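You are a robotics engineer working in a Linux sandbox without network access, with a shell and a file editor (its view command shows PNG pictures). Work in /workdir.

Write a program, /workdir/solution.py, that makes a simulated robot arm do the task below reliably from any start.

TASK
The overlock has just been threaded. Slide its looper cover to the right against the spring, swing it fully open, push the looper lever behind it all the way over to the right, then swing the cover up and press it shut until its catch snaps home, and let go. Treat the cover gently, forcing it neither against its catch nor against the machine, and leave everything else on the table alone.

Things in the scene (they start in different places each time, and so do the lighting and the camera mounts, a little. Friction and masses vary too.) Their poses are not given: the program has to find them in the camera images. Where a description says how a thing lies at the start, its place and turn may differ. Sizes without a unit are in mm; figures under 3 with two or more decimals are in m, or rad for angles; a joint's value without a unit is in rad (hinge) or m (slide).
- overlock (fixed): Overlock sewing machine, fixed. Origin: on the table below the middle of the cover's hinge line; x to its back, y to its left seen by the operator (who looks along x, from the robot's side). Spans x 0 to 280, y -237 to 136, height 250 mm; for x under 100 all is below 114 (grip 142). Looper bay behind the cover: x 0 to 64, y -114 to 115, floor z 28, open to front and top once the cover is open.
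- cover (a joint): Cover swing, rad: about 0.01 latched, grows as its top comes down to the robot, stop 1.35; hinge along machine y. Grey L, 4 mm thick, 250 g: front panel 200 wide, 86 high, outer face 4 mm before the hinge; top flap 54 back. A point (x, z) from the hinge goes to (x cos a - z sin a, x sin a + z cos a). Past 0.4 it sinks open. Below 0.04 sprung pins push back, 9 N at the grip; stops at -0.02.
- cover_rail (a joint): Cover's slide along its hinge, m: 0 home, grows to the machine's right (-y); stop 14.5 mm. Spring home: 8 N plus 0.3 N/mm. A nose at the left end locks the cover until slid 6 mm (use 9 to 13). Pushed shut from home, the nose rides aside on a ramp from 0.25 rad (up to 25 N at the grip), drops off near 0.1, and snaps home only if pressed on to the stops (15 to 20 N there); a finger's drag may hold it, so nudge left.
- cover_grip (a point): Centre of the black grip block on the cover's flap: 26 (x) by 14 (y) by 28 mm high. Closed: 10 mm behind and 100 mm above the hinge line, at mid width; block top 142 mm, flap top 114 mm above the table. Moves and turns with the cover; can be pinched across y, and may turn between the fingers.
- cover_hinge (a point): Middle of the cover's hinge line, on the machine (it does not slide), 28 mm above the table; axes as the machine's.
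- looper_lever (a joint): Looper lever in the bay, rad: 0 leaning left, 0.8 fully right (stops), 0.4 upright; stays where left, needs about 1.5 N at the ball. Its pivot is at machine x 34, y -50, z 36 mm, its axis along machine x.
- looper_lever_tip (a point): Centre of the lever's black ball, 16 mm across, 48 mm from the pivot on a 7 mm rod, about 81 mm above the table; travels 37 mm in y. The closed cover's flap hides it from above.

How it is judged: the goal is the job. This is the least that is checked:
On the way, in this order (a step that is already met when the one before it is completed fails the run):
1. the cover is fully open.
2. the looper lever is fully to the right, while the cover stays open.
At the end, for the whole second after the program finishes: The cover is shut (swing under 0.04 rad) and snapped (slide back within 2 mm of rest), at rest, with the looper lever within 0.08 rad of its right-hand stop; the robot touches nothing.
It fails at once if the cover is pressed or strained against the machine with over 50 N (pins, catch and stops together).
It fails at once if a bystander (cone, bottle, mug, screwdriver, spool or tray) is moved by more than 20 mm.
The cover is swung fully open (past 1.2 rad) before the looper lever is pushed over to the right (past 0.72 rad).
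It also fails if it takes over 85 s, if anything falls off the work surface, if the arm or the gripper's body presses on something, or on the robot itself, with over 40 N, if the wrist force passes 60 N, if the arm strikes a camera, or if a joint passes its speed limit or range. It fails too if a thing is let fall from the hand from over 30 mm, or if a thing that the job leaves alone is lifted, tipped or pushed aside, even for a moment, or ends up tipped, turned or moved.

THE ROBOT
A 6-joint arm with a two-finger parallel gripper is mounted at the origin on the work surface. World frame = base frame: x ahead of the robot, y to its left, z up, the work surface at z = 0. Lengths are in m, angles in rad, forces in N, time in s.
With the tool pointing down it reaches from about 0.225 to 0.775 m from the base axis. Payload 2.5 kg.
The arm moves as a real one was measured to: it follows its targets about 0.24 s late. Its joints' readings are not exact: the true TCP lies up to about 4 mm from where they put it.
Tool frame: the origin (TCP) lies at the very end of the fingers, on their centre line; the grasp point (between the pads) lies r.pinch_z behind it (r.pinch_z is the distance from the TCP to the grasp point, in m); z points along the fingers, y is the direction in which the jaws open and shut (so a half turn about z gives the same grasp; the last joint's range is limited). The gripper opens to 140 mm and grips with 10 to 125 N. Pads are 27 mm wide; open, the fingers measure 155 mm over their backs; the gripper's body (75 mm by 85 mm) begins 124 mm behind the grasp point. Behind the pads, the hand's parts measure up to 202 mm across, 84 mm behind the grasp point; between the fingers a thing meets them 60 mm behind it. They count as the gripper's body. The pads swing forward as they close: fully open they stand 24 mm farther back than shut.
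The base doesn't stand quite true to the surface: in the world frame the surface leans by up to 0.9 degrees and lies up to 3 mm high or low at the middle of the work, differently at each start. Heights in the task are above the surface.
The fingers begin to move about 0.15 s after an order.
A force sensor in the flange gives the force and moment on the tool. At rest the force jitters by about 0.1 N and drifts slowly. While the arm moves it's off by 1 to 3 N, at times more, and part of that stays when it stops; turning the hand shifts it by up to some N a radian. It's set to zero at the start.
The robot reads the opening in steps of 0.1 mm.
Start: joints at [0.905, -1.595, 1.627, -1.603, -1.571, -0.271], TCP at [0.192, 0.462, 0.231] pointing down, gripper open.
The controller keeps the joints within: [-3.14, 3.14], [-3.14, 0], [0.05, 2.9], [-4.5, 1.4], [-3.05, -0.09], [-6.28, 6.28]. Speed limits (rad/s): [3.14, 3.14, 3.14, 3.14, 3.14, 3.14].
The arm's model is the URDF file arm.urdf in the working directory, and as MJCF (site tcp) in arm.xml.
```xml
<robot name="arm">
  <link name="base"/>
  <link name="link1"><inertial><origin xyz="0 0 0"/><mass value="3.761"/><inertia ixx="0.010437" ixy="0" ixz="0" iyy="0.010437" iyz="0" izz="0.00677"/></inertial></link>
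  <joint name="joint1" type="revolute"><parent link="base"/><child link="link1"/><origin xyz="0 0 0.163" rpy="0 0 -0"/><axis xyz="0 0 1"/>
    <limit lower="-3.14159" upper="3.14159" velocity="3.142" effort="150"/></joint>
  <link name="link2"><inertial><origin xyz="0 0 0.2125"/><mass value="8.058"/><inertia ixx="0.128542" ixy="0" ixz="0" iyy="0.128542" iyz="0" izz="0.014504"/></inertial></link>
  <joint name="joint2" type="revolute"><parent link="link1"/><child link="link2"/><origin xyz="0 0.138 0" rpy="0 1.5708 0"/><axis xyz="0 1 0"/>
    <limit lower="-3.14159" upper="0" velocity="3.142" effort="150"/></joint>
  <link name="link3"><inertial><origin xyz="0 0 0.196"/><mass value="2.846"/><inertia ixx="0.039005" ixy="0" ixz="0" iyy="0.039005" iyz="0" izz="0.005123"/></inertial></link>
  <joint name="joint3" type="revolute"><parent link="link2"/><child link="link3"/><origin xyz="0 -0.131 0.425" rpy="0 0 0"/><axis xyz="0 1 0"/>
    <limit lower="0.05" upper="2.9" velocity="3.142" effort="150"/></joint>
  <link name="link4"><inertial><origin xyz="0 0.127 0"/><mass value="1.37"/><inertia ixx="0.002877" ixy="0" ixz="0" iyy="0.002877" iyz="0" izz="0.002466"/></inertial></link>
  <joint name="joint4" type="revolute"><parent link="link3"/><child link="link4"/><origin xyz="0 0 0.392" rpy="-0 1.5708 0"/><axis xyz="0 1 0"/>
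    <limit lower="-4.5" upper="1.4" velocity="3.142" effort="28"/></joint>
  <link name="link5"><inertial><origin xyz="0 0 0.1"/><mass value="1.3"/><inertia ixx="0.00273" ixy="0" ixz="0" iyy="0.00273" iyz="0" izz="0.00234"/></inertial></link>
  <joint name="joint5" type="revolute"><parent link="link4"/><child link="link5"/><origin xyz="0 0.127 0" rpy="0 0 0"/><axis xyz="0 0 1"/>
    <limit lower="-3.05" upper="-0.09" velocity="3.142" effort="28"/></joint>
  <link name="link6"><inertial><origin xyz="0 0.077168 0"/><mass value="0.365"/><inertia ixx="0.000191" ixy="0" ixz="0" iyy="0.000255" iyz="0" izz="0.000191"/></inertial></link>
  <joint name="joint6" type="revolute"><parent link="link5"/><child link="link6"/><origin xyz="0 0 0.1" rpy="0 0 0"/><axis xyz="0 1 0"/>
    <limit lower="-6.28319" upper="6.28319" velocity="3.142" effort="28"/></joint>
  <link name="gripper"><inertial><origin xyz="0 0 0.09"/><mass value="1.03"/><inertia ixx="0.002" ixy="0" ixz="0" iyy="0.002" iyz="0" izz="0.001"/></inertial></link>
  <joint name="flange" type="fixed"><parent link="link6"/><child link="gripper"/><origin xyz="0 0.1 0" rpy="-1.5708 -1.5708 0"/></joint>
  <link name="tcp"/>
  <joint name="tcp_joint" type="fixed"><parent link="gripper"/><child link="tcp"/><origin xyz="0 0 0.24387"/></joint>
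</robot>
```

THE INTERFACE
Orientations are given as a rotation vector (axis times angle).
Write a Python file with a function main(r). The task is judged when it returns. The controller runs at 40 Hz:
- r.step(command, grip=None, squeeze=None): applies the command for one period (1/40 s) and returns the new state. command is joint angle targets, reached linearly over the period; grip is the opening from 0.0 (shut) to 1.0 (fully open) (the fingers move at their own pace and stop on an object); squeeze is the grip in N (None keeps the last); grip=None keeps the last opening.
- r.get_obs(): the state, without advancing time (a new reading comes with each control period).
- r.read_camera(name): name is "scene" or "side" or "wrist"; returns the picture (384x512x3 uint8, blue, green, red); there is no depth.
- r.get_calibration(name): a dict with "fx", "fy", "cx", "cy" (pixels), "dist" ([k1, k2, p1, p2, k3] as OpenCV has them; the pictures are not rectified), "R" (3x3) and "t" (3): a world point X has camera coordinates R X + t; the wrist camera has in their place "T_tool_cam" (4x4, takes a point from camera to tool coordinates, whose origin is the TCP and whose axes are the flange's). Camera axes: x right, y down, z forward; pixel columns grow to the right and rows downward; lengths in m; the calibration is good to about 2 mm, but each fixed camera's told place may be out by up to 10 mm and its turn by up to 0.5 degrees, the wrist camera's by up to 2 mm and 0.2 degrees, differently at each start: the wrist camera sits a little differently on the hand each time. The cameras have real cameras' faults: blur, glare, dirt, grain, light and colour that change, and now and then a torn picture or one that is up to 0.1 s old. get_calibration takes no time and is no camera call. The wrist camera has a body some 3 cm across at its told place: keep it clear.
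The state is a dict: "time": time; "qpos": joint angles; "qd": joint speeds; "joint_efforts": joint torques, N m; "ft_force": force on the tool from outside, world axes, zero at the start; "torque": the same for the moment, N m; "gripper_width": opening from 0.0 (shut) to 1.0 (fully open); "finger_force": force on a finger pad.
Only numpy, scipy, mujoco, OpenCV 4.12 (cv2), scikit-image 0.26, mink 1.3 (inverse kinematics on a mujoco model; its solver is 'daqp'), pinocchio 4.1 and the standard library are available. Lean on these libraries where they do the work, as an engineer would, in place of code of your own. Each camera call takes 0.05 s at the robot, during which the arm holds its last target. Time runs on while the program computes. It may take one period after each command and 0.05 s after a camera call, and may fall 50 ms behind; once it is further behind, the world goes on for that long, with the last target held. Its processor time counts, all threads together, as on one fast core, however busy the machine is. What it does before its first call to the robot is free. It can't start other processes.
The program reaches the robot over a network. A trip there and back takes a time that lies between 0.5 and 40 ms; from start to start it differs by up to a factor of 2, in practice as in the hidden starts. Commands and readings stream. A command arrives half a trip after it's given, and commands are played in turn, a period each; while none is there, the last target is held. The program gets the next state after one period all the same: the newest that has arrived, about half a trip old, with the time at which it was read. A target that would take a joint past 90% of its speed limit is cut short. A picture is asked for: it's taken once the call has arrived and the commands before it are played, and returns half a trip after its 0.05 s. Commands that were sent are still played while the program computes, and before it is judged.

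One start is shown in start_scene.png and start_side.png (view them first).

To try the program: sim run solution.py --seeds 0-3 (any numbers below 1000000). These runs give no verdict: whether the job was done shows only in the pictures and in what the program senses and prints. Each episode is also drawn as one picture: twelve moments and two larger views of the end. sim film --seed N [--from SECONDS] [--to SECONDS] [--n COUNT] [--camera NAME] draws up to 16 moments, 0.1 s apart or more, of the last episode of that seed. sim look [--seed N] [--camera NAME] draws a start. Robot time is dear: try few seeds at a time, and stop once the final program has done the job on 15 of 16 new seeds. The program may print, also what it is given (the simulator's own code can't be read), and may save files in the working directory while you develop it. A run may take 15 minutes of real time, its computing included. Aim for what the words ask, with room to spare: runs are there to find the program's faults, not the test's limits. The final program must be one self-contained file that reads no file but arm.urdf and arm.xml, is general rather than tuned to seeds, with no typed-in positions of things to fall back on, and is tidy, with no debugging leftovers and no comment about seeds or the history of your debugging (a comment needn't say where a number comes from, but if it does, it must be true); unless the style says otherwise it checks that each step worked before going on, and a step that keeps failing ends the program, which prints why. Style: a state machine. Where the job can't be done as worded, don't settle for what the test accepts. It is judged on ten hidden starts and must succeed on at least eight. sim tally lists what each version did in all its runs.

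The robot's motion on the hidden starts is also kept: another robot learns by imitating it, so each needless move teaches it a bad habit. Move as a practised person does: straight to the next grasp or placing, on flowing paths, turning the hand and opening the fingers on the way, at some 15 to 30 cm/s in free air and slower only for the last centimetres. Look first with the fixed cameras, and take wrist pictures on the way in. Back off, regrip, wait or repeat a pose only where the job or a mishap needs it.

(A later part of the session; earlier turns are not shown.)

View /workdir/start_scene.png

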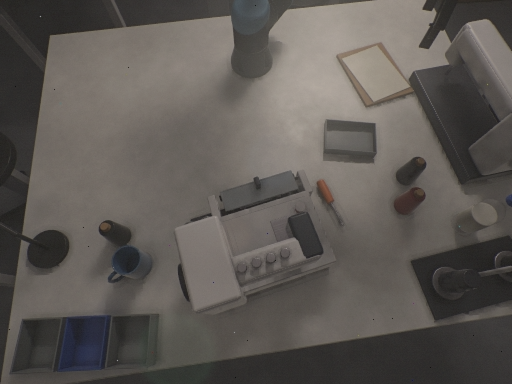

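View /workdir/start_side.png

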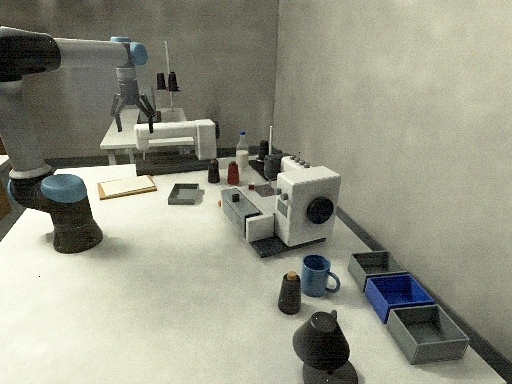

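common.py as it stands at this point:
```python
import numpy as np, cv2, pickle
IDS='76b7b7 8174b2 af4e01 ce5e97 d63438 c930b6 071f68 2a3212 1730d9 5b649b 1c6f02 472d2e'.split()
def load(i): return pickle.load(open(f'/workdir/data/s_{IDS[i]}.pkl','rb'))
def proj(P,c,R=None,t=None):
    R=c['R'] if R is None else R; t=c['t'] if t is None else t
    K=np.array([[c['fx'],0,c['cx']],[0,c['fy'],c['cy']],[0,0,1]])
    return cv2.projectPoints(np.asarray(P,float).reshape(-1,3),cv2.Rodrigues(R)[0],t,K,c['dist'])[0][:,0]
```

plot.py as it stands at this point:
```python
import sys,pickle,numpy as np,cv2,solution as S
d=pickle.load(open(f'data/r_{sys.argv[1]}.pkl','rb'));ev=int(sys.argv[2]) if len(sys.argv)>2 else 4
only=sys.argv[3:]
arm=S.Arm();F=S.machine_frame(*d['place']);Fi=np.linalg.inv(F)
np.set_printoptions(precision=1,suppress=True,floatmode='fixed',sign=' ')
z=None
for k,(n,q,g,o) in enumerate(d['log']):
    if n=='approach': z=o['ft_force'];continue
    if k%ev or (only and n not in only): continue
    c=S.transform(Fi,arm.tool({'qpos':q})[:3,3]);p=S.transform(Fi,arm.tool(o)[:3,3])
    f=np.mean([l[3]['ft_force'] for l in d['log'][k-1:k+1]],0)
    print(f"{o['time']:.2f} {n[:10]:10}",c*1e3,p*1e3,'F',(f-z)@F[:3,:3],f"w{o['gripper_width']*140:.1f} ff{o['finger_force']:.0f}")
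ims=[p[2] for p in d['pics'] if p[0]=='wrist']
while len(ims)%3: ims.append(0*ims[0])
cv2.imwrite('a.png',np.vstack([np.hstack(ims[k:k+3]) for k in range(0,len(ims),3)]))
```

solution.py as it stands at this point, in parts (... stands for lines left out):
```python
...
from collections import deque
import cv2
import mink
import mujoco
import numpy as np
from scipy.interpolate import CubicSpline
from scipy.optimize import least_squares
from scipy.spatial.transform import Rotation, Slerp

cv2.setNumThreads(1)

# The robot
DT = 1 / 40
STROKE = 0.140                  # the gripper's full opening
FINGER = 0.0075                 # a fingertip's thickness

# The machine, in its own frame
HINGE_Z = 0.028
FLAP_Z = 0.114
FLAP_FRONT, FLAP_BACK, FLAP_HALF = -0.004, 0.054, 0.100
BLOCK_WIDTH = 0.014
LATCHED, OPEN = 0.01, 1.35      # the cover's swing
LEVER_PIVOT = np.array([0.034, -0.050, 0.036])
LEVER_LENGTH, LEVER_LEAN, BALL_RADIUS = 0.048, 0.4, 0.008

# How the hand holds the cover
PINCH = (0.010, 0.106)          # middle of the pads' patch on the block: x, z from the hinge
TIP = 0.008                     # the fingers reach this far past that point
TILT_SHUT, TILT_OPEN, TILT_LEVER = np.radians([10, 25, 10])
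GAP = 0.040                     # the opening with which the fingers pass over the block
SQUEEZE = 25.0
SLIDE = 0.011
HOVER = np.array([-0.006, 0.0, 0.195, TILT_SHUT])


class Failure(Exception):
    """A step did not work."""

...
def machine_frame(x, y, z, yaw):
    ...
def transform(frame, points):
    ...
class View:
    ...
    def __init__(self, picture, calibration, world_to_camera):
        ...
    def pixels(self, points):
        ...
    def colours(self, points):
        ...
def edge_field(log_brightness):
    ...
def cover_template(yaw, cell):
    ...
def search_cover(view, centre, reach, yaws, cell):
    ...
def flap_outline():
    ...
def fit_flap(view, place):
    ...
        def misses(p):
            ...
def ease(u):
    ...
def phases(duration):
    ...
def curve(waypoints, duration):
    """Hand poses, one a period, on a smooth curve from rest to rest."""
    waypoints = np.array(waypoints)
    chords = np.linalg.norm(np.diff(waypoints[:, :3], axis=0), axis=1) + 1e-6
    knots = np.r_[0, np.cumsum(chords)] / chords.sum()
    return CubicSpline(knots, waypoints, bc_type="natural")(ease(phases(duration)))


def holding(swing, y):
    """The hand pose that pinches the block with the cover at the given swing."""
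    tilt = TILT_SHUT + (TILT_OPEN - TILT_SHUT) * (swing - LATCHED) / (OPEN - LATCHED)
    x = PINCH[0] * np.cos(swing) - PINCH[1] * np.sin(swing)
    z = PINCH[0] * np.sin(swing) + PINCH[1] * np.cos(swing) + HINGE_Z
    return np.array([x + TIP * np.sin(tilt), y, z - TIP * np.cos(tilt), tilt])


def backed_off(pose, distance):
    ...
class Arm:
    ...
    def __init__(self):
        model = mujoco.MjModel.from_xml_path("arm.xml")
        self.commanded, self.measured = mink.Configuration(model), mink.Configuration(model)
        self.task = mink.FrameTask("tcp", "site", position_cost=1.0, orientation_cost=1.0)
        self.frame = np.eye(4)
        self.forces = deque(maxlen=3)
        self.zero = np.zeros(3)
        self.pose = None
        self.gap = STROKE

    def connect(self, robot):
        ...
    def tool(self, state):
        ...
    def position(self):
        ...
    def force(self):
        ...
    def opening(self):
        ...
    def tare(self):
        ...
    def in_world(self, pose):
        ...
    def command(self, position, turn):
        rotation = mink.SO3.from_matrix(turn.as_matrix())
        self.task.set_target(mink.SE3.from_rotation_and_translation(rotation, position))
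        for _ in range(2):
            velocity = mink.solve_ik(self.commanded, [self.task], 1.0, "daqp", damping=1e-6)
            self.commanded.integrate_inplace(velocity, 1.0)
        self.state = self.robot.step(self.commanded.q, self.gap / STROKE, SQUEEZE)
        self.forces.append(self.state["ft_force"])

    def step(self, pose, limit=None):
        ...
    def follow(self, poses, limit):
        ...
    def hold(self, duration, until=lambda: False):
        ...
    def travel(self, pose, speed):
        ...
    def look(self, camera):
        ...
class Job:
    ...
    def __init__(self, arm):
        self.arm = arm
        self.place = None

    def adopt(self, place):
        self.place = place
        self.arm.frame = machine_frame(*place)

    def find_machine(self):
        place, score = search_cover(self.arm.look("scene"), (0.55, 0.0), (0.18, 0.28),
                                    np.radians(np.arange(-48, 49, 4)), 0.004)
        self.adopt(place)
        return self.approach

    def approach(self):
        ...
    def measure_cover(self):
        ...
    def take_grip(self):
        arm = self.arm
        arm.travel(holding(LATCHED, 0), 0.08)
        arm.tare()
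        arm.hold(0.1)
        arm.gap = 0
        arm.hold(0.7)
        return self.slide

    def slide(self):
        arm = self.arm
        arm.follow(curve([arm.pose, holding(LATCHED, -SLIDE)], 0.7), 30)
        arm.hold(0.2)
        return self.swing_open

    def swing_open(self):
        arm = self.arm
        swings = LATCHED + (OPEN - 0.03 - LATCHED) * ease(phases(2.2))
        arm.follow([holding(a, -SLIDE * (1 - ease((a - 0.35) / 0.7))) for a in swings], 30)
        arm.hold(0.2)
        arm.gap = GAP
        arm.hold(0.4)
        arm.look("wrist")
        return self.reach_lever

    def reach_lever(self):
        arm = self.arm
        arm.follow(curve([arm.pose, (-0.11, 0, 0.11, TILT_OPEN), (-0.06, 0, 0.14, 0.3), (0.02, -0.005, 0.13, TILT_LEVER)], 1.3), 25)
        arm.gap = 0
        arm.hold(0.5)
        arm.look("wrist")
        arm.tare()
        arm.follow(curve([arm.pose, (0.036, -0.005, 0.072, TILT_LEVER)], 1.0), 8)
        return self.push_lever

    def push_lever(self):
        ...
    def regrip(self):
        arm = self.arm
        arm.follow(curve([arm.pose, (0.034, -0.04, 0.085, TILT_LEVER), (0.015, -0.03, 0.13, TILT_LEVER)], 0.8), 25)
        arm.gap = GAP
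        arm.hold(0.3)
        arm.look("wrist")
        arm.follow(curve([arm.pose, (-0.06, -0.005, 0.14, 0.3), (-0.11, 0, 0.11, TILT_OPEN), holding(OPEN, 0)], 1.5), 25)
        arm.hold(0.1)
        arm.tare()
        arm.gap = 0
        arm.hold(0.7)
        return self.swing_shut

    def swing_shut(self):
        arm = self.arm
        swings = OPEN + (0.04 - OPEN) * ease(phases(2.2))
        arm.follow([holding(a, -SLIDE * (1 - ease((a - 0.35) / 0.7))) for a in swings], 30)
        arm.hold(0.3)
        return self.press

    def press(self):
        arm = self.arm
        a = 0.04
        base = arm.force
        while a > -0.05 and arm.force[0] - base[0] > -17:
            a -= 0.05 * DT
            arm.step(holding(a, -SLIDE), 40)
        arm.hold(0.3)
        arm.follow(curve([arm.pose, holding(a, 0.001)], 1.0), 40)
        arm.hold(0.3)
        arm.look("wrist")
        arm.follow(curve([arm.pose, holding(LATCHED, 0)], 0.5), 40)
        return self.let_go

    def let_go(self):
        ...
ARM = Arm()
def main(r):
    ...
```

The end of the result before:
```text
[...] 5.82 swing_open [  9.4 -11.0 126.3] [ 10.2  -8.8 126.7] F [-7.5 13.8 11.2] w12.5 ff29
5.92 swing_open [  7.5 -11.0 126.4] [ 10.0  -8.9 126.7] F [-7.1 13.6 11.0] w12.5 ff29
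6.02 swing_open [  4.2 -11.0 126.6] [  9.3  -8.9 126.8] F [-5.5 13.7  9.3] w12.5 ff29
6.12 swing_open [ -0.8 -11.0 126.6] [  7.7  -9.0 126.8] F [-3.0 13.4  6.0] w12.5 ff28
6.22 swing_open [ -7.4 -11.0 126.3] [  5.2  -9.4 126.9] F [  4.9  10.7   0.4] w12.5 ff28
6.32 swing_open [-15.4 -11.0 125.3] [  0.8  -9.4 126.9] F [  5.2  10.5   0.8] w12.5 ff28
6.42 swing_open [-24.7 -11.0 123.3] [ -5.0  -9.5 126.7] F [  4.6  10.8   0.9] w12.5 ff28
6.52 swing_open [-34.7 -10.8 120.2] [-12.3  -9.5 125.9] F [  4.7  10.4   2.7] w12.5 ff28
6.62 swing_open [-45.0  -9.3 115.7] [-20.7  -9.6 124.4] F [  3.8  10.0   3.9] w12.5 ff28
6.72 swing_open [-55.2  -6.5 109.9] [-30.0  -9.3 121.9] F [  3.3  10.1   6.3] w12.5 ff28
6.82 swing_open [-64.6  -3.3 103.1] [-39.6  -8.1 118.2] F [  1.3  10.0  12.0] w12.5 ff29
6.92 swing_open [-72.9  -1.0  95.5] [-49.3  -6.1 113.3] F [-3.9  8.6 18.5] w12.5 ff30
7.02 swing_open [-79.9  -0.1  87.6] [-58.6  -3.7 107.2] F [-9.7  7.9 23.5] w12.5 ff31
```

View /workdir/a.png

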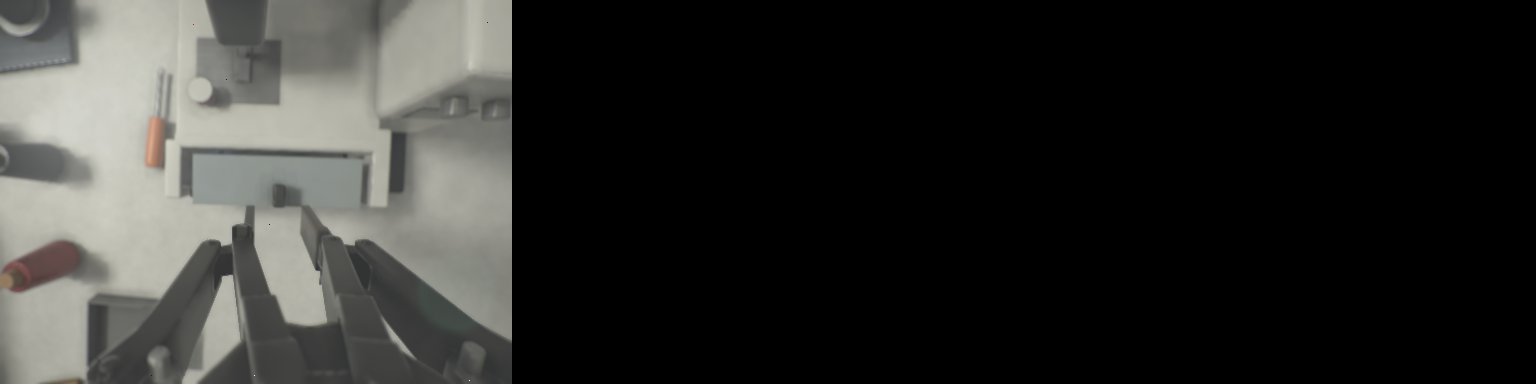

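```bash
cd /workdir; cat > ident.py <<'E'
from common import *
from scipy import signal,optimize
np.set_printoptions(precision=4,suppress=True)
for i in (0,3,8):
    d=pickle.load(open(f'data/h_{IDS[i]}.pkl','rb'))
    c=np.array([l[0] for l in d['log']]);q=np.array([l[1]['qpos'] for l in d['log']]);t=np.array([l[1]['time'] for l in d['log']])
    tt=np.arange(t[0]-.025,t[-1],.002)
    for j in range(6):
        u=np.interp(tt,t,c[:,j]-c[0,j])
        def res(p):
            b,a,_=signal.cont2discrete(([1],[p[2]*1e-3,p[1],1]),.002,'bilinear')
            y=signal.lfilter(b[0],a,u)
            return np.interp(t-p[0],tt,y)-(q[:,j]-q[0,j])
        s=optimize.least_squares(res,[.1,.12,1.],bounds=([0,0,1e-3],[1,1,30]))
        print(i,j,s.x,'tot',round(s.x[0]+s.x[1],4),'var',round(s.x[1]**2-2e-3*s.x[2],4),'rms mrad',round(np.std(s.fun)*1e3,3),'range',round(np.ptp(u),2))
E
python3 ident.py
```

```text
0 0 [0.057  0.1862 8.2162] tot 0.2432 var 0.0182 rms mrad 0.041 range 1.13
0 1 [0.0607 0.1824 7.5797] tot 0.2431 var 0.0181 rms mrad 0.041 range 0.34
0 2 [0.0579 0.1853 7.8928] tot 0.2432 var 0.0186 rms mrad 0.031 range 0.63
0 3 [0.0539 0.1892 8.3969] tot 0.2432 var 0.019 rms mrad 0.022 range 0.92
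0 4 [0.0542 0.1891 8.3699] tot 0.2433 var 0.019 rms mrad 0.032 range 0.18
0 5 [0.0551 0.1881 8.1835] tot 0.2433 var 0.019 rms mrad 0.009 range 0.53
3 0 [0.0654 0.1862 8.1575] tot 0.2516 var 0.0184 rms mrad 0.034 range 1.75
3 1 [0.0689 0.1826 7.5556] tot 0.2515 var 0.0182 rms mrad 0.038 range 0.64
3 2 [0.0661 0.1854 7.902 ] tot 0.2516 var 0.0186 rms mrad 0.03 range 0.72
3 3 [0.0626 0.1889 8.318 ] tot 0.2515 var 0.019 rms mrad 0.023 range 0.5
3 4 [0.1124 0.1403 0.001 ] tot 0.2527 var 0.0197 rms mrad 0.238 range 0.55
3 5 [0.0631 0.1884 8.2402] tot 0.2516 var 0.019 rms mrad 0.01 range 0.77
8 0 [0.0736 0.1862 8.1681] tot 0.2599 var 0.0183 rms mrad 0.035 range 1.44
8 1 [0.0771 0.1828 7.5775] tot 0.2599 var 0.0183 rms mrad 0.035 range 0.57
8 2 [0.0746 0.1853 7.8778] tot 0.2599 var 0.0186 rms mrad 0.028 range 0.7
8 3 [0.0708 0.189  8.3242] tot 0.2598 var 0.0191 rms mrad 0.021 range 0.52
8 4 [0.0707 0.1893 8.3602] tot 0.2599 var 0.0191 rms mrad 0.026 range 0.54
8 5 [0.0714 0.1885 8.2566] tot 0.2599 var 0.019 rms mrad 0.01 range 0.74
```

```bash
cd /workdir; python3 - <<'E'
s=open('part1.py').read()
s=s.replace('''DT = 1 / 40
''','''DT = 1 / 40
LEAD = 0.12                     # targets run this far ahead, which cancels half of the arm's lag
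''')
s=s.replace('''        for _ in range(2):
            velocity''','''        before = self.commanded.q
        for _ in range(2):
            velocity''')
s=s.replace('''        self.state = self.robot.step(self.commanded.q, self.gap / STROKE, SQUEEZE)
''','''        target = self.commanded.q + (self.commanded.q - before) * LEAD / DT
        self.state = self.robot.step(target, self.gap / STROKE, self.squeeze)
''')
s=s.replace('''        self.gap = STROKE
''','''        self.gap = STROKE
        self.squeeze = SQUEEZE
''')
s=s.replace("SQUEEZE = 25.0","SQUEEZE = 18.0").replace("SLIDE = 0.011","SLIDE = 0.013")
s=s.replace('''def holding(swing, y):''','''def holding(swing, y, give=0.0):''')
s=s.replace('''    x = PINCH[0] * np.cos(swing) - PINCH[1] * np.sin(swing)
    z = PINCH[0] * np.sin(swing) + PINCH[1] * np.cos(swing) + HINGE_Z
''','''    x = PINCH[0] * np.cos(swing) - (PINCH[1] + give) * np.sin(swing)
    z = PINCH[0] * np.sin(swing) + (PINCH[1] + give) * np.cos(swing) + HINGE_Z
''')
open('part1.py','w').write(s)
s=open('part2.py').read()
s=s.replace('''    def find_machine''','''    def carry(self, swing, y, limit=30):
        outward = np.array([0.1 * np.cos(swing) - np.sin(swing), 0, np.cos(swing) + 0.1 * np.sin(swing)])
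        self.give = np.clip(self.give + 0.0003 * DT * (self.arm.force @ outward), -0.006, 0.006)
        self.arm.step(holding(swing, y, self.give), limit)

    def find_machine''')
s=s.replace('''        arm.tare()
        arm.hold(0.1)
        arm.gap = 0
        arm.hold(0.7)''','''        arm.gap = 0
        arm.hold(0.15)
        arm.tare()
        arm.hold(0.3)
        self.give = 0''')
s=s.replace('''        arm.follow(curve([arm.pose, holding(LATCHED, -SLIDE)], 0.7), 30)
        arm.hold(0.2)''','''        for u in ease(phases(0.7)):
            self.carry(LATCHED, -SLIDE * u)
        arm.hold(0.2)
        print('slid', fit_flap(arm.look("wrist"), self.place - np.r_[self.arm.frame[:3,1]*.01,0])[0] - self.place)''')
s=s.replace('''        arm.follow([holding(a, -SLIDE * (1 - ease((a - 0.35) / 0.7))) for a in swings], 30)''','''        for a in swings:
            self.carry(a, -SLIDE * (1 - ease((a - 0.35) / 0.7)))''')
s=s.replace('''        arm.hold(0.1)
        arm.tare()
        arm.gap = 0
        arm.hold(0.7)''','''        arm.gap = 0
        arm.hold(0.15)
        arm.tare()
        arm.hold(0.3)
        self.give = 0''')
s=s.replace('''        a = 0.04
''','''        a = 0.04
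        arm.squeeze = 30
''').replace("arm.step(holding(a, -SLIDE), 40)","self.carry(a, -SLIDE, 40)").replace("holding(a, 0.001)","holding(a, 0.001, self.give)").replace("curve([arm.pose, holding(LATCHED, 0)], 0.5)","curve([arm.pose, holding(LATCHED, 0, self.give)], 0.5)").replace("a > -0.05","a > -0.07")
open('part2.py','w').write(s)
s=open('plot.py').read()
open('plot.py','w').write(s)
E
cat part1.py part2.py > solution.py; cat solution.py devtail.py > dev.py; sim run dev.py --seeds 2; python3 plot.py af4e01 4
```

View /workdir/a.png

```text
seed 2: ran (26.62 s, 0.15 s of it while the program computed)
  peaks (forces smoothed over 0.04 s; joint_speed as a share of its limit): {'wrist_N': 40.12, 'joint_speed': 0.47}
  printed:
    id af4e01
    [0.566 0.036 0.    0.   ] [ 0.56660822  0.03178199  0.00074491 -0.02107204] 0.6968678 0.75
    slid [-6.25907689e-04 -8.49385527e-03 -7.80669871e-06 -2.43141593e-03]
    (array([ 0.56658086,  0.0317536 ,  0.00095474, -0.02150556]), np.float64(0.625))
seed 2 drawn, picture: /workdir/pics/film_17_2.png
1 run
3.10 take_grip  [ -6.3   4.0 192.6] [ -6.7   4.1 194.3] F [ 0.1 -0.1 -0.0] w40.0 ff0
3.20 take_grip  [ -4.2   3.5 183.9] [ -6.6   4.0 194.0] F [-0.0 -0.2  0.4] w40.0 ff0
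3.30 take_grip  [ -0.7   2.6 169.5] [ -5.8   3.9 191.3] F [ 0.1 -0.5  0.6] w40.0 ff0
3.40 take_grip  [   3.3    1.7  152.8] [ -3.9   3.4 184.0] F [-0.1 -0.3  1.3] w40.0 ff0
3.50 take_grip  [   7.1    0.8  137.4] [ -1.0   2.7 172.5] F [-0.4 -0.2  0.8] w40.0 ff0
3.60 take_grip  [   9.9    0.1  126.7] [   2.4    1.9  158.4] F [ 0.3 -0.1  0.7] w40.0 ff0
3.70 take_grip  [ 11.2  -0.2 122.4] [   5.7    1.1  144.7] F [-0.0 -1.2  0.2] w40.0 ff0
3.80 take_grip  [ 11.0  -0.2 123.5] [   8.2    0.5  134.0] F [-0.1  0.3  0.2] w40.0 ff0
3.90 take_grip  [ 10.3  -0.0 126.1] [   9.7    0.1  128.0] F [ 0.1 -0.0  0.0] w40.0 ff0
4.00 take_grip  [ 10.3  -0.0 126.2] [  10.2    0.0  126.1] F [ 0.2 -0.1  0.0] w40.0 ff0
4.10 take_grip  [  10.3    0.0  126.2] [ 10.3  -0.0 126.0] F [ 0.3 -0.4  0.1] w34.1 ff0
4.20 take_grip  [  10.3    0.0  126.2] [ 10.4  -0.2 126.2] F [-0.8 -0.9  1.5] w12.8 ff22
4.30 take_grip  [  10.3    0.0  126.2] [ 10.4  -0.2 126.2] F [-0.1 -1.7  0.9] w12.8 ff22
4.40 slide      [ 10.3  -0.2 126.2] [ 10.4  -0.2 126.2] F [ 0.1 -1.5  0.6] w12.8 ff22
4.50 slide      [ 10.3  -2.6 126.3] [ 10.4  -0.3 126.2] F [ 0.2 -1.1  0.5] w12.8 ff22
4.60 slide      [ 10.3  -6.6 126.3] [ 10.4  -0.5 126.2] F [ 0.8  2.3  0.4] w12.8 ff22
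4.70 slide      [ 10.3 -10.7 126.3] [ 10.3  -1.5 126.2] F [ 0.5  9.0  1.4] w12.8 ff22
4.80 slide      [ 10.3 -13.5 126.4] [ 10.2  -3.9 126.2] F [-2.8 11.9  3.5] w12.8 ff23
4.90 slide      [ 10.3 -14.2 126.6] [  9.9  -7.0 126.2] F [-5.7 12.6  4.5] w12.8 ff23
5.00 slide      [ 10.3 -13.4 126.6] [  9.9  -9.4 126.2] F [-5.9 13.2  2.8] w12.8 ff23
5.10 slide      [ 10.3 -13.0 126.6] [  9.8 -10.6 126.2] F [-5.3 13.7  2.3] w12.8 ff23
5.20 slide      [ 10.3 -13.0 126.6] [  9.8 -10.8 126.2] F [-5.4 14.1  2.0] w12.8 ff23
5.38 swing_open [ 10.2 -13.0 126.6] [  9.8 -10.8 126.2] F [-5.4 13.9  2.2] w12.8 ff23
5.47 swing_open [  9.2 -13.0 126.8] [  9.8 -10.8 126.2] F [-5.1 13.6  2.1] w12.8 ff23
5.58 swing_open [  6.5 -13.0 127.0] [  9.5 -10.9 126.3] F [-5.0 13.6  1.4] w12.8 ff23
5.67 swing_open [  2.2 -13.0 127.1] [  8.4 -10.9 126.3] F [-3.6 13.3 -0.4] w12.8 ff22
5.78 swing_open [ -3.9 -13.0 126.9] [  6.4 -11.2 126.4] F [ 4.2 10.4 -6.9] w12.8 ff22
5.88 swing_open [-11.6 -12.9 126.0] [  2.8 -11.3 126.5] F [ 4.4 10.3 -6.2] w12.8 ff22
5.97 swing_open [-20.7 -12.9 124.4] [ -2.5 -11.3 126.4] F [ 4.3 11.1 -5.5] w12.8 ff22
6.08 swing_open [-30.8 -12.9 121.7] [ -9.3 -11.3 125.8] F [ 4.0 11.0 -3.2] w12.8 ff22
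6.17 swing_open [-41.5 -12.7 117.7] [-17.5 -11.4 124.6] F [ 4.7 11.5 -2.2] w12.8 ff22
6.28 swing_open [-52.1 -10.2 112.3] [-26.8 -11.4 122.5] F [ 4.3  9.7 -0.3] w12.8 ff22
6.38 swing_open [-62.2  -5.6 105.7] [-36.7 -10.9 119.1] F [  3.0  10.9   2.4] w12.8 ff22
6.47 swing_open [-71.4  -1.1  98.3] [-46.8  -8.8 114.6] F [ 1.6  9.4  6.7] w12.8 ff23
6.58 swing_open [-79.3   1.3  90.3] [-56.6  -5.6 108.8] F [-1.2  8.2  9.1] w12.8 ff23
6.67 swing_open [-85.8   1.2  82.4] [-65.9  -2.2 101.9] F [-5.7  7.2 11.3] w12.8 ff24
6.78 swing_open [-90.7   0.3  75.0] [-74.2  -0.7  94.3] F [-6.1  1.2 11.3] w12.8 ff24
6.88 swing_open [-94.2   0.1  68.5] [-81.3  -0.4  86.4] F [-6.7 -2.3 10.6] w12.8 ff24
6.97 swing_open [-96.6   0.1  63.2] [-86.9  -0.3  78.8] F [-6.8 -2.7  7.7] w12.8 ff24
7.08 swing_open [-98.0   0.1  59.5] [-91.3  -0.3  72.1] F [-5.5 -2.1  5.7] w12.8 ff23
7.17 swing_open [-98.7   0.0  57.3] [-94.4  -0.3  66.5] F [-4.0 -2.0  4.9] w12.8 ff23
7.28 swing_open [-99.1   0.0  56.5] [-96.4  -0.2  62.3] F [-4.1 -2.5  4.2] w12.8 ff23
7.38 swing_open [-99.1   0.0  56.6] [-97.7  -0.2  59.5] F [-3.3 -1.6  3.0] w12.8 ff23
7.47 swing_open [-99.0   0.0  57.1] [-98.3  -0.2  58.1] F [-1.5 -2.0  2.3] w12.8 ff23
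7.58 swing_open [-98.8  -0.0  57.2] [-98.5  -0.2  57.6] F [ 0.4 -2.0  1.5] w12.8 ff23
7.67 swing_open [-98.8  -0.0  57.2] [-98.5  -0.2  57.5] F [ 0.7 -2.0  1.3] w12.8 ff23
7.78 swing_open [-98.8  -0.0  57.2] [-98.5  -0.2  57.5] F [ 0.8 -1.8  1.1] w12.8 ff23
7.88 swing_open [-98.8   0.0  57.2] [-98.5  -0.2  57.6] F [ 0.8 -1.9  1.1] w12.8 ff23
7.97 swing_open [-98.8  -0.0  57.2] [-98.8  -0.0  57.3] F [-0.2 -0.3  0.1] w31.0 ff0
8.07 swing_open [-98.8  -0.0  57.2] [-98.8  -0.0  57.2] F [-0.0 -0.3  0.2] w40.0 ff0
8.24 reach_leve [-99.1  -0.0  57.8] [-98.8   0.0  57.2] F [ 0.0 -0.3  0.1] w40.0 ff0
8.34 reach_leve [-102.3    0.0   64.9] [-98.9   0.0  57.3] F [ 0.1 -0.3 -0.0] w40.0 ff0
8.44 reach_leve [-109.1    0.1   80.2] [-99.9   0.0  59.2] F [ 0.9 -0.7 -0.7] w40.0 ff0
8.54 reach_leve [-116.5    0.3  102.3] [-102.9    0.0   65.8] F [ 0.8 -0.4 -1.2] w40.0 ff0
8.64 reach_leve [-113.6    0.6  126.7] [-107.7   -0.0   78.6] F [ 0.4 -0.9 -1.8] w40.0 ff0
8.74 reach_leve [-83.1   1.6 142.9] [-111.0    0.0   96.6] F [-0.9 -0.2 -2.0] w40.0 ff0
8.84 reach_leve [-42.2   2.2 145.9] [-104.3    0.1  116.2] F [-3.8 -1.0  0.0] w40.0 ff0
8.94 reach_leve [-13.7  -0.3 141.4] [-83.0  -0.0 132.8] F [-2.5  0.0  0.5] w40.0 ff0
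9.04 reach_leve [  5.3  -2.8 134.8] [-54.6  -0.5 141.4] F [-0.2 -0.5  1.7] w40.0 ff0
9.14 reach_leve [ 17.8  -4.5 130.3] [-28.4  -1.5 141.6] F [ 1.7 -1.0  0.8] w40.0 ff0
9.24 reach_leve [ 23.6  -5.2 128.6] [ -7.4  -2.8 137.8] F [ 1.8  0.1 -1.0] w40.0 ff0
9.34 reach_leve [ 23.7  -5.3 128.8] [  7.4  -3.9 133.7] F [ 1.2 -0.2  0.3] w40.0 ff0
9.44 reach_leve [ 21.0  -5.1 129.7] [ 16.1  -4.7 131.0] F [ 1.0 -0.3  0.0] w40.0 ff0
9.54 reach_leve [ 20.0  -5.0 130.0] [ 19.6  -5.0 130.0] F [ 0.3 -0.7 -0.3] w40.0 ff0
9.64 reach_leve [ 20.0  -5.0 130.0] [ 20.2  -5.0 129.8] F [-0.1 -0.3  0.2] w40.0 ff0
9.74 reach_leve [ 20.0  -5.0 130.0] [ 20.2  -5.0 129.9] F [-0.0 -0.3  0.2] w21.8 ff0
9.84 reach_leve [ 20.0  -5.0 130.0] [ 20.1  -5.0 130.0] F [-0.3 -0.3  0.1] w0.5 ff0
9.94 reach_leve [ 20.0  -5.0 130.0] [ 20.0  -5.0 130.0] F [-0.2 -0.5  0.1] w0.0 ff0
10.11 reach_leve [ 20.1  -5.0 129.7] [ 20.0  -5.0 130.0] F [-0.2 -0.2  0.1] w0.0 ff0
10.21 reach_leve [ 21.2  -5.0 125.5] [ 20.0  -5.0 129.9] F [-0.4 -0.4  0.2] w0.0 ff0
10.31 reach_leve [ 23.5  -5.0 117.1] [ 20.4  -5.0 128.9] F [-0.1 -0.4  0.3] w0.0 ff0
10.41 reach_leve [ 26.5  -5.0 105.9] [ 21.5  -5.0 125.2] F [-0.4 -0.2  0.8] w0.0 ff0
10.51 reach_leve [29.8 -5.0 93.8] [ 23.3  -5.0 118.3] F [-0.2 -0.2  0.5] w0.0 ff0
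10.61 reach_leve [32.8 -5.0 82.7] [ 26.0  -5.0 108.9] F [ 0.4 -0.5  0.1] w0.0 ff0
10.71 reach_leve [35.1 -5.0 74.5] [28.8 -5.0 98.3] F [ 0.6  0.5 -0.1] w0.0 ff0
10.81 reach_leve [36.4 -5.0 70.2] [31.5 -5.0 88.0] F [ 0.1 -0.3  0.1] w0.0 ff0
10.91 reach_leve [36.6 -5.0 69.7] [33.8 -5.0 79.8] F [-0.1 -0.7  0.1] w0.0 ff0
11.01 reach_leve [36.2 -5.0 71.3] [35.2 -5.0 74.5] F [ 0.4 -0.3 -0.1] w0.0 ff0
11.11 push_lever [36.0 -5.2 72.0] [35.8 -5.0 72.2] F [ 0.0 -0.3  0.2] w0.0 ff0
11.21 push_lever [36.0 -8.2 72.0] [36.0 -5.1 71.8] F [ 0.3 -0.3  0.3] w0.0 ff0
11.31 push_lever [ 36.0 -14.1  72.0] [36.0 -5.9 71.9] F [-0.1  0.2  0.6] w0.0 ff0
11.41 push_lever [ 35.9 -22.0  72.0] [36.0 -8.5 71.9] F [ 0.1 -0.2  0.2] w0.0 ff0
11.51 push_lever [ 35.9 -30.6  72.0] [ 36.0 -13.3  72.0] F [ 0.1  0.3 -0.0] w0.0 ff0
11.61 push_lever [ 35.9 -38.4  72.0] [ 36.0 -19.9  72.0] F [ 0.2  0.3 -0.6] w0.0 ff0
11.71 push_lever [ 35.9 -44.2  72.0] [ 36.2 -27.1  72.2] F [-0.2  2.6  2.6] w-0.0 ff1
11.81 push_lever [ 36.0 -47.3  72.0] [ 36.2 -34.4  72.2] F [ 0.4  1.5  2.6] w-0.0 ff1
11.91 push_lever [ 36.0 -47.6  72.0] [ 36.2 -40.3  72.2] F [ 0.4  1.1  1.7] w-0.0 ff1
12.01 push_lever [ 36.0 -46.5  72.0] [ 36.1 -44.0  72.2] F [ 0.4  1.0  1.7] w-0.0 ff1
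12.11 push_lever [ 36.0 -47.4  72.0] [ 36.1 -45.6  72.1] F [ 0.8  1.0  0.5] w-0.0 ff1
12.21 push_lever [ 36.0 -48.2  72.0] [ 36.1 -46.2  72.1] F [ 1.0  1.2  0.3] w-0.0 ff1
12.31 push_lever [ 36.0 -49.0  72.0] [ 36.1 -46.9  72.1] F [ 1.0  1.1  0.1] w-0.0 ff1
12.41 push_lever [ 36.0 -49.8  72.0] [ 36.1 -47.6  72.0] F [ 1.0  1.3 -0.2] w-0.0 ff1
12.51 push_lever [ 36.0 -50.6  72.0] [ 36.1 -48.4  72.0] F [ 1.4  1.0 -0.8] w-0.0 ff1
12.61 push_lever [ 36.0 -51.4  72.0] [ 36.0 -49.2  72.0] F [ 1.3  1.1 -1.4] w-0.0 ff1
12.71 push_lever [ 36.0 -52.2  72.0] [ 36.0 -50.0  71.9] F [ 1.1  1.2 -1.0] w-0.0 ff1
12.81 push_lever [ 36.0 -53.0  72.0] [ 36.0 -50.7  71.9] F [ 0.9  1.6 -1.3] w-0.0 ff1
12.91 push_lever [ 36.0 -53.8  72.0] [ 35.9 -51.5  71.9] F [ 0.7  1.7 -1.5] w-0.0 ff1
13.01 push_lever [ 36.0 -54.6  72.0] [ 35.9 -52.3  71.8] F [ 0.6  1.5 -1.8] w-0.0 ff1
13.11 push_lever [ 36.0 -55.4  72.0] [ 35.9 -53.1  71.8] F [ 0.7  1.6 -1.8] w-0.0 ff1
13.21 push_lever [ 36.0 -56.2  72.0] [ 35.9 -53.8  71.8] F [ 0.5  3.1 -2.2] w-0.0 ff2
13.31 push_lever [ 36.0 -55.8  72.0] [ 35.9 -54.1  71.7] F [ 0.7  6.4 -1.9] w-0.0 ff3
13.41 push_lever [ 36.0 -55.8  72.0] [ 35.9 -54.3  71.7] F [ 0.6  8.7 -1.5] w-0.0 ff5
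13.51 push_lever [ 36.0 -55.8  72.0] [ 35.9 -54.3  71.7] F [ 0.5  9.1 -1.3] w-0.0 ff5
13.61 push_lever [ 36.0 -55.8  72.0] [ 35.9 -54.3  71.7] F [ 0.5  9.0 -1.5] w-0.0 ff5
13.78 regrip     [ 36.0 -55.7  72.1] [ 35.9 -54.3  71.7] F [ 0.6  9.1 -1.3] w-0.0 ff5
13.88 regrip     [ 35.6 -50.1  76.0] [ 35.8 -54.2  71.7] F [ 0.5  8.7 -1.6] w-0.0 ff4
13.97 regrip     [ 34.3 -37.9  85.3] [ 35.6 -53.5  72.5] F [ 1.0  2.8 -3.8] w-0.0 ff1
14.07 regrip     [ 29.8 -28.0  99.8] [ 35.3 -49.1  76.6] F [ 0.7 -1.0 -0.4] w-0.0 ff0
14.18 regrip     [ 21.4 -27.1 117.2] [ 33.8 -40.8  84.5] F [ 1.2 -0.3 -0.5] w-0.0 ff0
14.28 regrip     [ 14.7 -29.0 130.3] [ 29.8 -33.9  96.7] F [ 0.2  0.3 -0.8] w-0.0 ff0
14.38 regrip     [ 12.5 -29.9 134.9] [ 24.1 -30.8 110.8] F [ 0.6 -0.4 -0.5] w-0.0 ff0
14.47 regrip     [ 13.8 -30.0 132.5] [ 18.9 -30.0 122.4] F [-0.2 -0.3  0.6] w-0.0 ff0
14.57 regrip     [ 15.0 -30.0 130.0] [ 16.0 -29.9 128.7] F [-0.6  0.0  0.4] w-0.0 ff0
14.68 regrip     [ 15.0 -30.0 130.0] [ 15.1 -29.9 130.2] F [ 0.3  0.0  0.1] w-0.0 ff0
14.78 regrip     [ 15.0 -30.0 130.0] [ 15.0 -30.0 130.2] F [ 0.4 -0.2 -0.1] w11.9 ff0
14.95 regrip     [ 15.0 -30.0 130.0] [ 15.0 -30.0 130.1] F [ 0.3 -0.1 -0.3] w40.0 ff0
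15.05 regrip     [ 12.1 -28.8 130.9] [ 15.0 -30.0 130.0] F [ 0.4 -0.1 -0.3] w40.0 ff0
15.15 regrip     [  4.2 -25.4 133.3] [ 14.3 -29.7 130.2] F [ 0.6 -0.1 -0.0] w40.0 ff0
15.25 regrip     [ -8.8 -20.0 137.0] [ 11.2 -28.4 131.1] F [ 0.8 -0.2 -0.4] w40.0 ff0
15.35 regrip     [-26.7 -13.1 140.9] [  4.4 -25.6 133.2] F [ 0.7 -0.1  0.5] w40.0 ff0
15.45 regrip     [-48.9  -6.0 142.6] [ -6.8 -21.0 136.5] F [ 1.3 -0.6  0.4] w40.0 ff0
15.55 regrip     [-75.0  -0.4 138.4] [-22.5 -15.2 139.9] F [ 0.9 -1.0  0.0] w40.0 ff0
15.65 regrip     [-103.6    2.2  125.4] [-42.5  -9.1 141.5] F [ 1.8 -0.3  1.2] w40.0 ff0
15.75 regrip     [-121.9    2.3  107.8] [-66.5  -4.3 138.4] F [ 1.2  0.9  2.0] w40.0 ff0
15.85 regrip     [-121.7    1.3   88.9] [-90.6  -1.4 128.6] F [-1.2  0.5  1.8] w40.0 ff0
15.95 regrip     [-110.3    0.7   70.2] [-106.8   -0.1  113.2] F [-0.9  0.4  0.9] w40.0 ff0
16.05 regrip     [-101.5    0.4   57.2] [-111.3    0.2   95.5] F [-1.4 -0.3  0.0] w40.0 ff0
16.15 regrip     [-97.3   0.1  51.2] [-108.4    0.2   79.1] F [-1.0 -0.5 -0.9] w40.0 ff0
16.25 regrip     [-96.5   0.0  50.4] [-103.7    0.1   66.2] F [ 0.1 -0.6 -0.3] w40.0 ff0
16.35 regrip     [-97.3  -0.0  52.4] [-100.3    0.1   57.9] F [ 0.8 -0.2  0.1] w40.0 ff0
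16.45 regrip     [-97.9   0.0  53.7] [-98.5   0.1  54.2] F [ 0.3 -0.1 -0.5] w40.0 ff0
16.55 regrip     [-97.9   0.0  53.7] [-98.0   0.0  53.5] F [ 0.2 -0.3  0.0] w40.0 ff0
16.65 regrip     [-97.9  -0.0  53.7] [-97.9   0.0  53.5] F [-0.1 -0.1  0.1] w28.0 ff0
16.75 regrip     [-97.9  -0.0  53.7] [-97.9  -0.1  53.6] F [-3.5 -1.8  2.4] w12.8 ff23
16.85 regrip     [-97.9   0.0  53.7] [-97.9  -0.1  53.7] F [-1.9 -1.5  1.3] w12.8 ff23
16.95 swing_shut [-97.9   0.0  54.0] [-97.9  -0.1  53.7] F [-1.4 -1.4  0.7] w12.8 ff23
17.05 swing_shut [-97.5   0.0  55.3] [-97.9  -0.1  53.7] F [ 0.0 -1.5 -0.3] w12.8 ff22
17.15 swing_shut [-96.4   0.0  58.2] [-97.9  -0.1  54.1] F [ 2.6 -1.6 -3.9] w12.8 ff22
17.25 swing_shut [-94.5   0.0  62.7] [-97.5  -0.1  55.2] F [ 5.5 -1.5 -6.7] w12.8 ff22
17.35 swing_shut [-91.7   0.1  68.6] [-96.7  -0.0  57.5] F [ 5.8 -1.1 -8.2] w12.8 ff22
17.45 swing_shut [-87.8   0.1  75.8] [-95.1  -0.0  61.2] F [ 3.3 -1.7 -8.1] w12.8 ff22
17.55 swing_shut [-82.8   0.1  83.8] [-92.7  -0.1  66.2] F [ 0.1 -1.8 -6.4] w12.8 ff22
17.65 swing_shut [-76.2   0.2  92.2] [-89.3  -0.1  72.5] F [-1.6 -2.6 -5.1] w12.8 ff22
17.75 swing_shut [-68.2  -1.2 100.4] [-84.5  -0.1  79.9] F [-2.4 -2.8 -6.3] w12.8 ff22
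17.85 swing_shut [-58.8  -5.2 107.8] [-78.4  -0.4  87.9] F [-1.9 -0.9 -5.0] w12.8 ff22
17.95 swing_shut [-48.6 -10.2 114.0] [-71.0  -1.3  95.7] F [-3.3  4.1 -4.6] w12.8 ff22
18.05 swing_shut [-38.0 -13.6 118.9] [-62.4  -3.6 103.1] F [-4.1  8.3 -2.3] w12.8 ff22
18.15 swing_shut [-27.6 -14.3 122.3] [-52.8  -7.0 109.7] F [-4.2  9.8 -2.3] w12.8 ff22
18.25 swing_shut [-18.0 -13.2 124.4] [-42.8  -9.8 115.2] F [-4.2 10.4 -0.4] w12.8 ff22
18.35 swing_shut [ -9.7 -12.9 125.5] [-32.7 -11.1 119.4] F [-4.3 10.5  1.5] w12.8 ff22
18.45 swing_shut [ -2.9 -12.9 126.0] [-23.1 -11.4 122.3] F [-4.8 11.4  2.8] w12.8 ff23
18.55 swing_shut [  2.2 -12.9 126.0] [-14.5 -11.4 124.2] F [-4.4 11.8  2.0] w12.8 ff23
18.65 swing_shut [  5.7 -13.0 125.9] [ -7.2 -11.4 125.2] F [-4.0 10.8  4.0] w12.8 ff23
18.75 swing_shut [  7.5 -13.0 125.9] [ -1.5 -11.3 125.6] F [-3.2 11.2  4.3] w12.8 ff23
18.85 swing_shut [  8.0 -13.0 126.0] [  2.7 -11.3 125.8] F [-2.9 11.3  3.9] w12.8 ff23
18.95 swing_shut [  7.7 -13.0 126.1] [  5.3 -11.3 125.8] F [-3.1 11.1  3.4] w12.8 ff23
19.05 swing_shut [  7.3 -13.0 126.2] [  6.5 -11.3 125.9] F [-3.3 10.9  3.3] w12.8 ff23
19.15 swing_shut [  7.2 -13.0 126.1] [  6.9 -11.3 125.9] F [-3.2 10.8  3.0] w12.8 ff23
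19.25 swing_shut [  7.2 -13.0 126.1] [  6.9 -11.3 125.9] F [-3.2 10.9  2.7] w12.8 ff23
19.35 swing_shut [  7.2 -13.0 126.1] [  6.9 -11.3 125.9] F [-3.1 10.8  2.5] w12.8 ff23
19.45 press      [  8.2 -13.0 126.2] [  6.9 -11.3 125.9] F [-3.4 10.9  3.2] w12.3 ff33
19.55 press      [  8.7 -13.0 126.3] [  7.1 -11.3 125.9] F [-4.1 10.8  3.3] w12.3 ff33
19.65 press      [  9.3 -13.0 126.3] [  7.5 -11.3 125.9] F [-4.9 10.7  3.2] w12.3 ff33
19.75 press      [  9.8 -13.0 126.3] [  8.0 -11.3 125.9] F [-4.8 10.6  3.2] w12.3 ff33
19.85 press      [ 10.3 -13.0 126.4] [  8.5 -11.3 125.9] F [-4.9 10.6  2.7] w12.3 ff33
19.95 press      [ 10.8 -13.0 126.3] [  8.9 -11.3 125.9] F [-4.7 10.8  2.1] w12.3 ff33
20.05 press      [ 11.3 -13.0 126.3] [  9.5 -11.3 125.9] F [-4.7 10.6  2.1] w12.3 ff33
20.15 press      [ 11.9 -13.0 126.3] [ 10.0 -11.3 125.9] F [-4.5 10.6  1.5] w12.3 ff33
20.25 press      [ 12.4 -13.0 126.3] [ 10.5 -11.3 125.9] F [-4.6 10.8  1.5] w12.3 ff33
20.35 press      [ 12.9 -13.0 126.2] [ 11.0 -11.3 125.8] F [-4.8 10.5  1.7] w12.3 ff33
20.45 press      [ 13.4 -13.0 126.2] [ 11.5 -11.3 125.8] F [-4.8 10.6  1.6] w12.3 ff33
20.55 press      [ 14.0 -13.0 126.2] [ 12.0 -11.3 125.8] F [-4.8 10.6  1.3] w12.3 ff33
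20.65 press      [ 14.5 -13.0 126.1] [ 12.5 -11.3 125.7] F [-5.3 10.7  1.8] w12.3 ff33
20.75 press      [ 15.0 -13.0 126.2] [ 12.8 -11.3 125.7] F [-10.4  10.9   5.8] w12.3 ff33
20.85 press      [ 15.5 -13.0 126.3] [ 13.2 -11.3 125.7] F [-11.3  10.6   5.9] w12.3 ff33
20.95 press      [ 16.1 -13.0 126.3] [ 13.6 -11.3 125.7] F [-11.3  10.6   5.3] w12.3 ff33
21.05 press      [ 16.6 -13.0 126.3] [ 14.1 -11.3 125.6] F [-11.7  11.0   5.1] w12.3 ff33
21.15 press      [ 17.1 -13.0 126.3] [ 14.6 -11.3 125.6] F [-11.9  10.6   4.2] w12.3 ff33
21.25 press      [ 17.7 -13.0 126.3] [ 15.0 -11.3 125.5] F [-12.4  10.7   4.1] w12.3 ff33
21.35 press      [ 18.2 -13.0 126.3] [ 15.5 -11.3 125.5] F [-12.2  10.7   3.9] w12.3 ff33
21.45 press      [ 18.7 -13.0 126.2] [ 16.0 -11.3 125.5] F [-12.5  10.5   3.8] w12.3 ff33
21.55 press      [ 19.2 -13.0 126.2] [ 16.5 -11.3 125.4] F [-12.8  10.6   3.9] w12.3 ff33
21.65 press      [ 18.7 -13.0 126.2] [ 17.0 -11.3 125.4] F [-13.1  10.5   3.9] w12.3 ff33
21.75 press      [ 18.7 -13.0 126.2] [ 17.3 -11.3 125.3] F [-13.0  10.5   4.1] w12.3 ff33
21.85 press      [ 18.7 -13.0 126.2] [ 17.3 -11.3 125.3] F [-13.0  10.3   4.3] w12.3 ff33
21.95 press      [ 18.7 -12.8 126.2] [ 17.3 -11.3 125.3] F [-13.0  10.5   4.0] w12.3 ff33
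22.05 press      [ 18.7 -11.5 126.2] [ 17.3 -11.2 125.3] F [-12.9  10.0   4.1] w12.3 ff33
22.15 press      [ 18.7  -9.3 126.2] [ 17.3 -11.1 125.4] F [-13.0   7.8   4.2] w12.3 ff33
22.25 press      [ 18.7  -6.5 126.2] [ 17.3 -10.3 125.4] F [-13.0   6.3   4.1] w12.3 ff33
22.35 press      [ 18.7  -3.5 126.2] [ 17.3  -8.6 125.4] F [-12.9   5.9   4.3] w12.3 ff33
22.45 press      [ 18.7  -1.0 126.2] [ 17.3  -6.3 125.4] F [-13.0   4.9   3.8] w12.3 ff33
22.55 press      [  18.7    0.8  126.2] [ 17.3  -3.8 125.4] F [-12.7   4.4   3.9] w12.3 ff33
22.65 press      [  18.7    1.5  126.2] [ 17.3  -1.5 125.4] F [-12.9   3.6   4.3] w12.3 ff33
22.75 press      [  18.7    1.5  126.2] [ 17.3  -0.6 125.5] F [-12.8  -3.0   3.4] w12.3 ff33
22.85 press      [  18.7    1.1  126.2] [ 17.4  -0.2 125.5] F [-12.4  -6.7   2.8] w12.3 ff33
22.95 press      [  18.7    1.0  126.2] [ 17.4  -0.1 125.5] F [-12.5  -7.8   2.8] w12.3 ff33
23.05 press      [  18.7    1.0  126.2] [ 17.4  -0.1 125.5] F [-12.7  -7.9   3.0] w12.3 ff33
23.15 press      [  18.7    1.0  126.2] [ 17.4  -0.1 125.5] F [-12.7  -7.9   3.1] w12.3 ff33
23.32 press      [  17.8    0.9  126.3] [ 17.4  -0.1 125.5] F [-12.5  -7.8   3.1] w12.3 ff33
23.42 press      [  13.8    0.4  126.8] [ 17.2  -0.1 125.5] F [-11.8  -7.5   2.5] w12.3 ff33
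23.52 press      [ 10.0  -0.0 127.3] [ 16.0  -0.1 125.6] F [-8.0 -6.8 -1.2] w12.3 ff32
23.62 press      [  8.8  -0.2 127.5] [ 14.2  -0.1 125.9] F [  9.9  -4.1 -15.3] w12.3 ff31
23.72 press      [ 10.0  -0.0 127.3] [ 12.3  -0.1 126.2] F [ 21.8  -1.9 -25.1] w12.3 ff31
23.82 let_go     [ 10.3  -0.0 127.3] [ 11.5  -0.1 126.4] F [ 27.6  -0.9 -27.8] w12.3 ff32
23.92 let_go     [  10.3    0.0  127.3] [ 11.3  -0.1 126.4] F [ 27.0  -0.4 -26.7] w13.2 ff19
24.02 let_go     [  10.3    0.0  127.3] [ 10.3  -0.0 127.0] F [ 0.2 -0.3  0.1] w36.7 ff0
24.12 let_go     [ 10.3  -0.0 127.3] [ 10.3  -0.0 127.3] F [ 0.3 -0.1  0.1] w40.0 ff0
24.22 let_go     [   9.8    0.0  129.4] [  10.3    0.0  127.3] F [ 0.4 -0.2  0.1] w40.0 ff0
24.32 let_go     [   7.1    0.0  140.2] [  10.1    0.0  127.6] F [ 0.3 -0.3 -0.4] w40.0 ff0
24.42 let_go     [   2.7    0.1  157.4] [   9.2    0.0  131.0] F [ 0.2 -0.5 -0.9] w40.0 ff0
24.52 let_go     [ -1.9   0.1 175.9] [   7.0    0.0  139.8] F [ 0.4 -0.8 -0.5] w40.0 ff0
24.62 let_go     [ -5.5   0.1 190.9] [   3.9    0.0  153.4] F [ 0.8 -0.2 -1.2] w40.0 ff0
24.72 let_go     [ -7.2   0.1 198.8] [  0.4  -0.0 168.9] F [-0.2 -1.1 -0.9] w40.0 ff0
24.82 let_go     [ -7.1   0.0 199.2] [ -2.8  -0.0 182.6] F [-0.1  0.1 -0.1] w40.0 ff0
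24.92 let_go     [ -6.1   0.0 195.6] [ -4.9  -0.0 191.5] F [ 0.3  0.0  0.3] w40.0 ff0
25.02 let_go     [ -6.0  -0.0 195.0] [ -5.8  -0.0 194.9] F [ 0.1  0.2  0.2] w40.0 ff0
25.12 let_go     [ -6.0   0.0 195.0] [ -6.0  -0.0 195.3] F [ 0.1 -0.4 -0.3] w40.0 ff0
25.22 let_go     [ -6.0   0.0 195.0] [ -6.0  -0.0 195.2] F [ 0.3 -0.1 -0.5] w40.0 ff0
```

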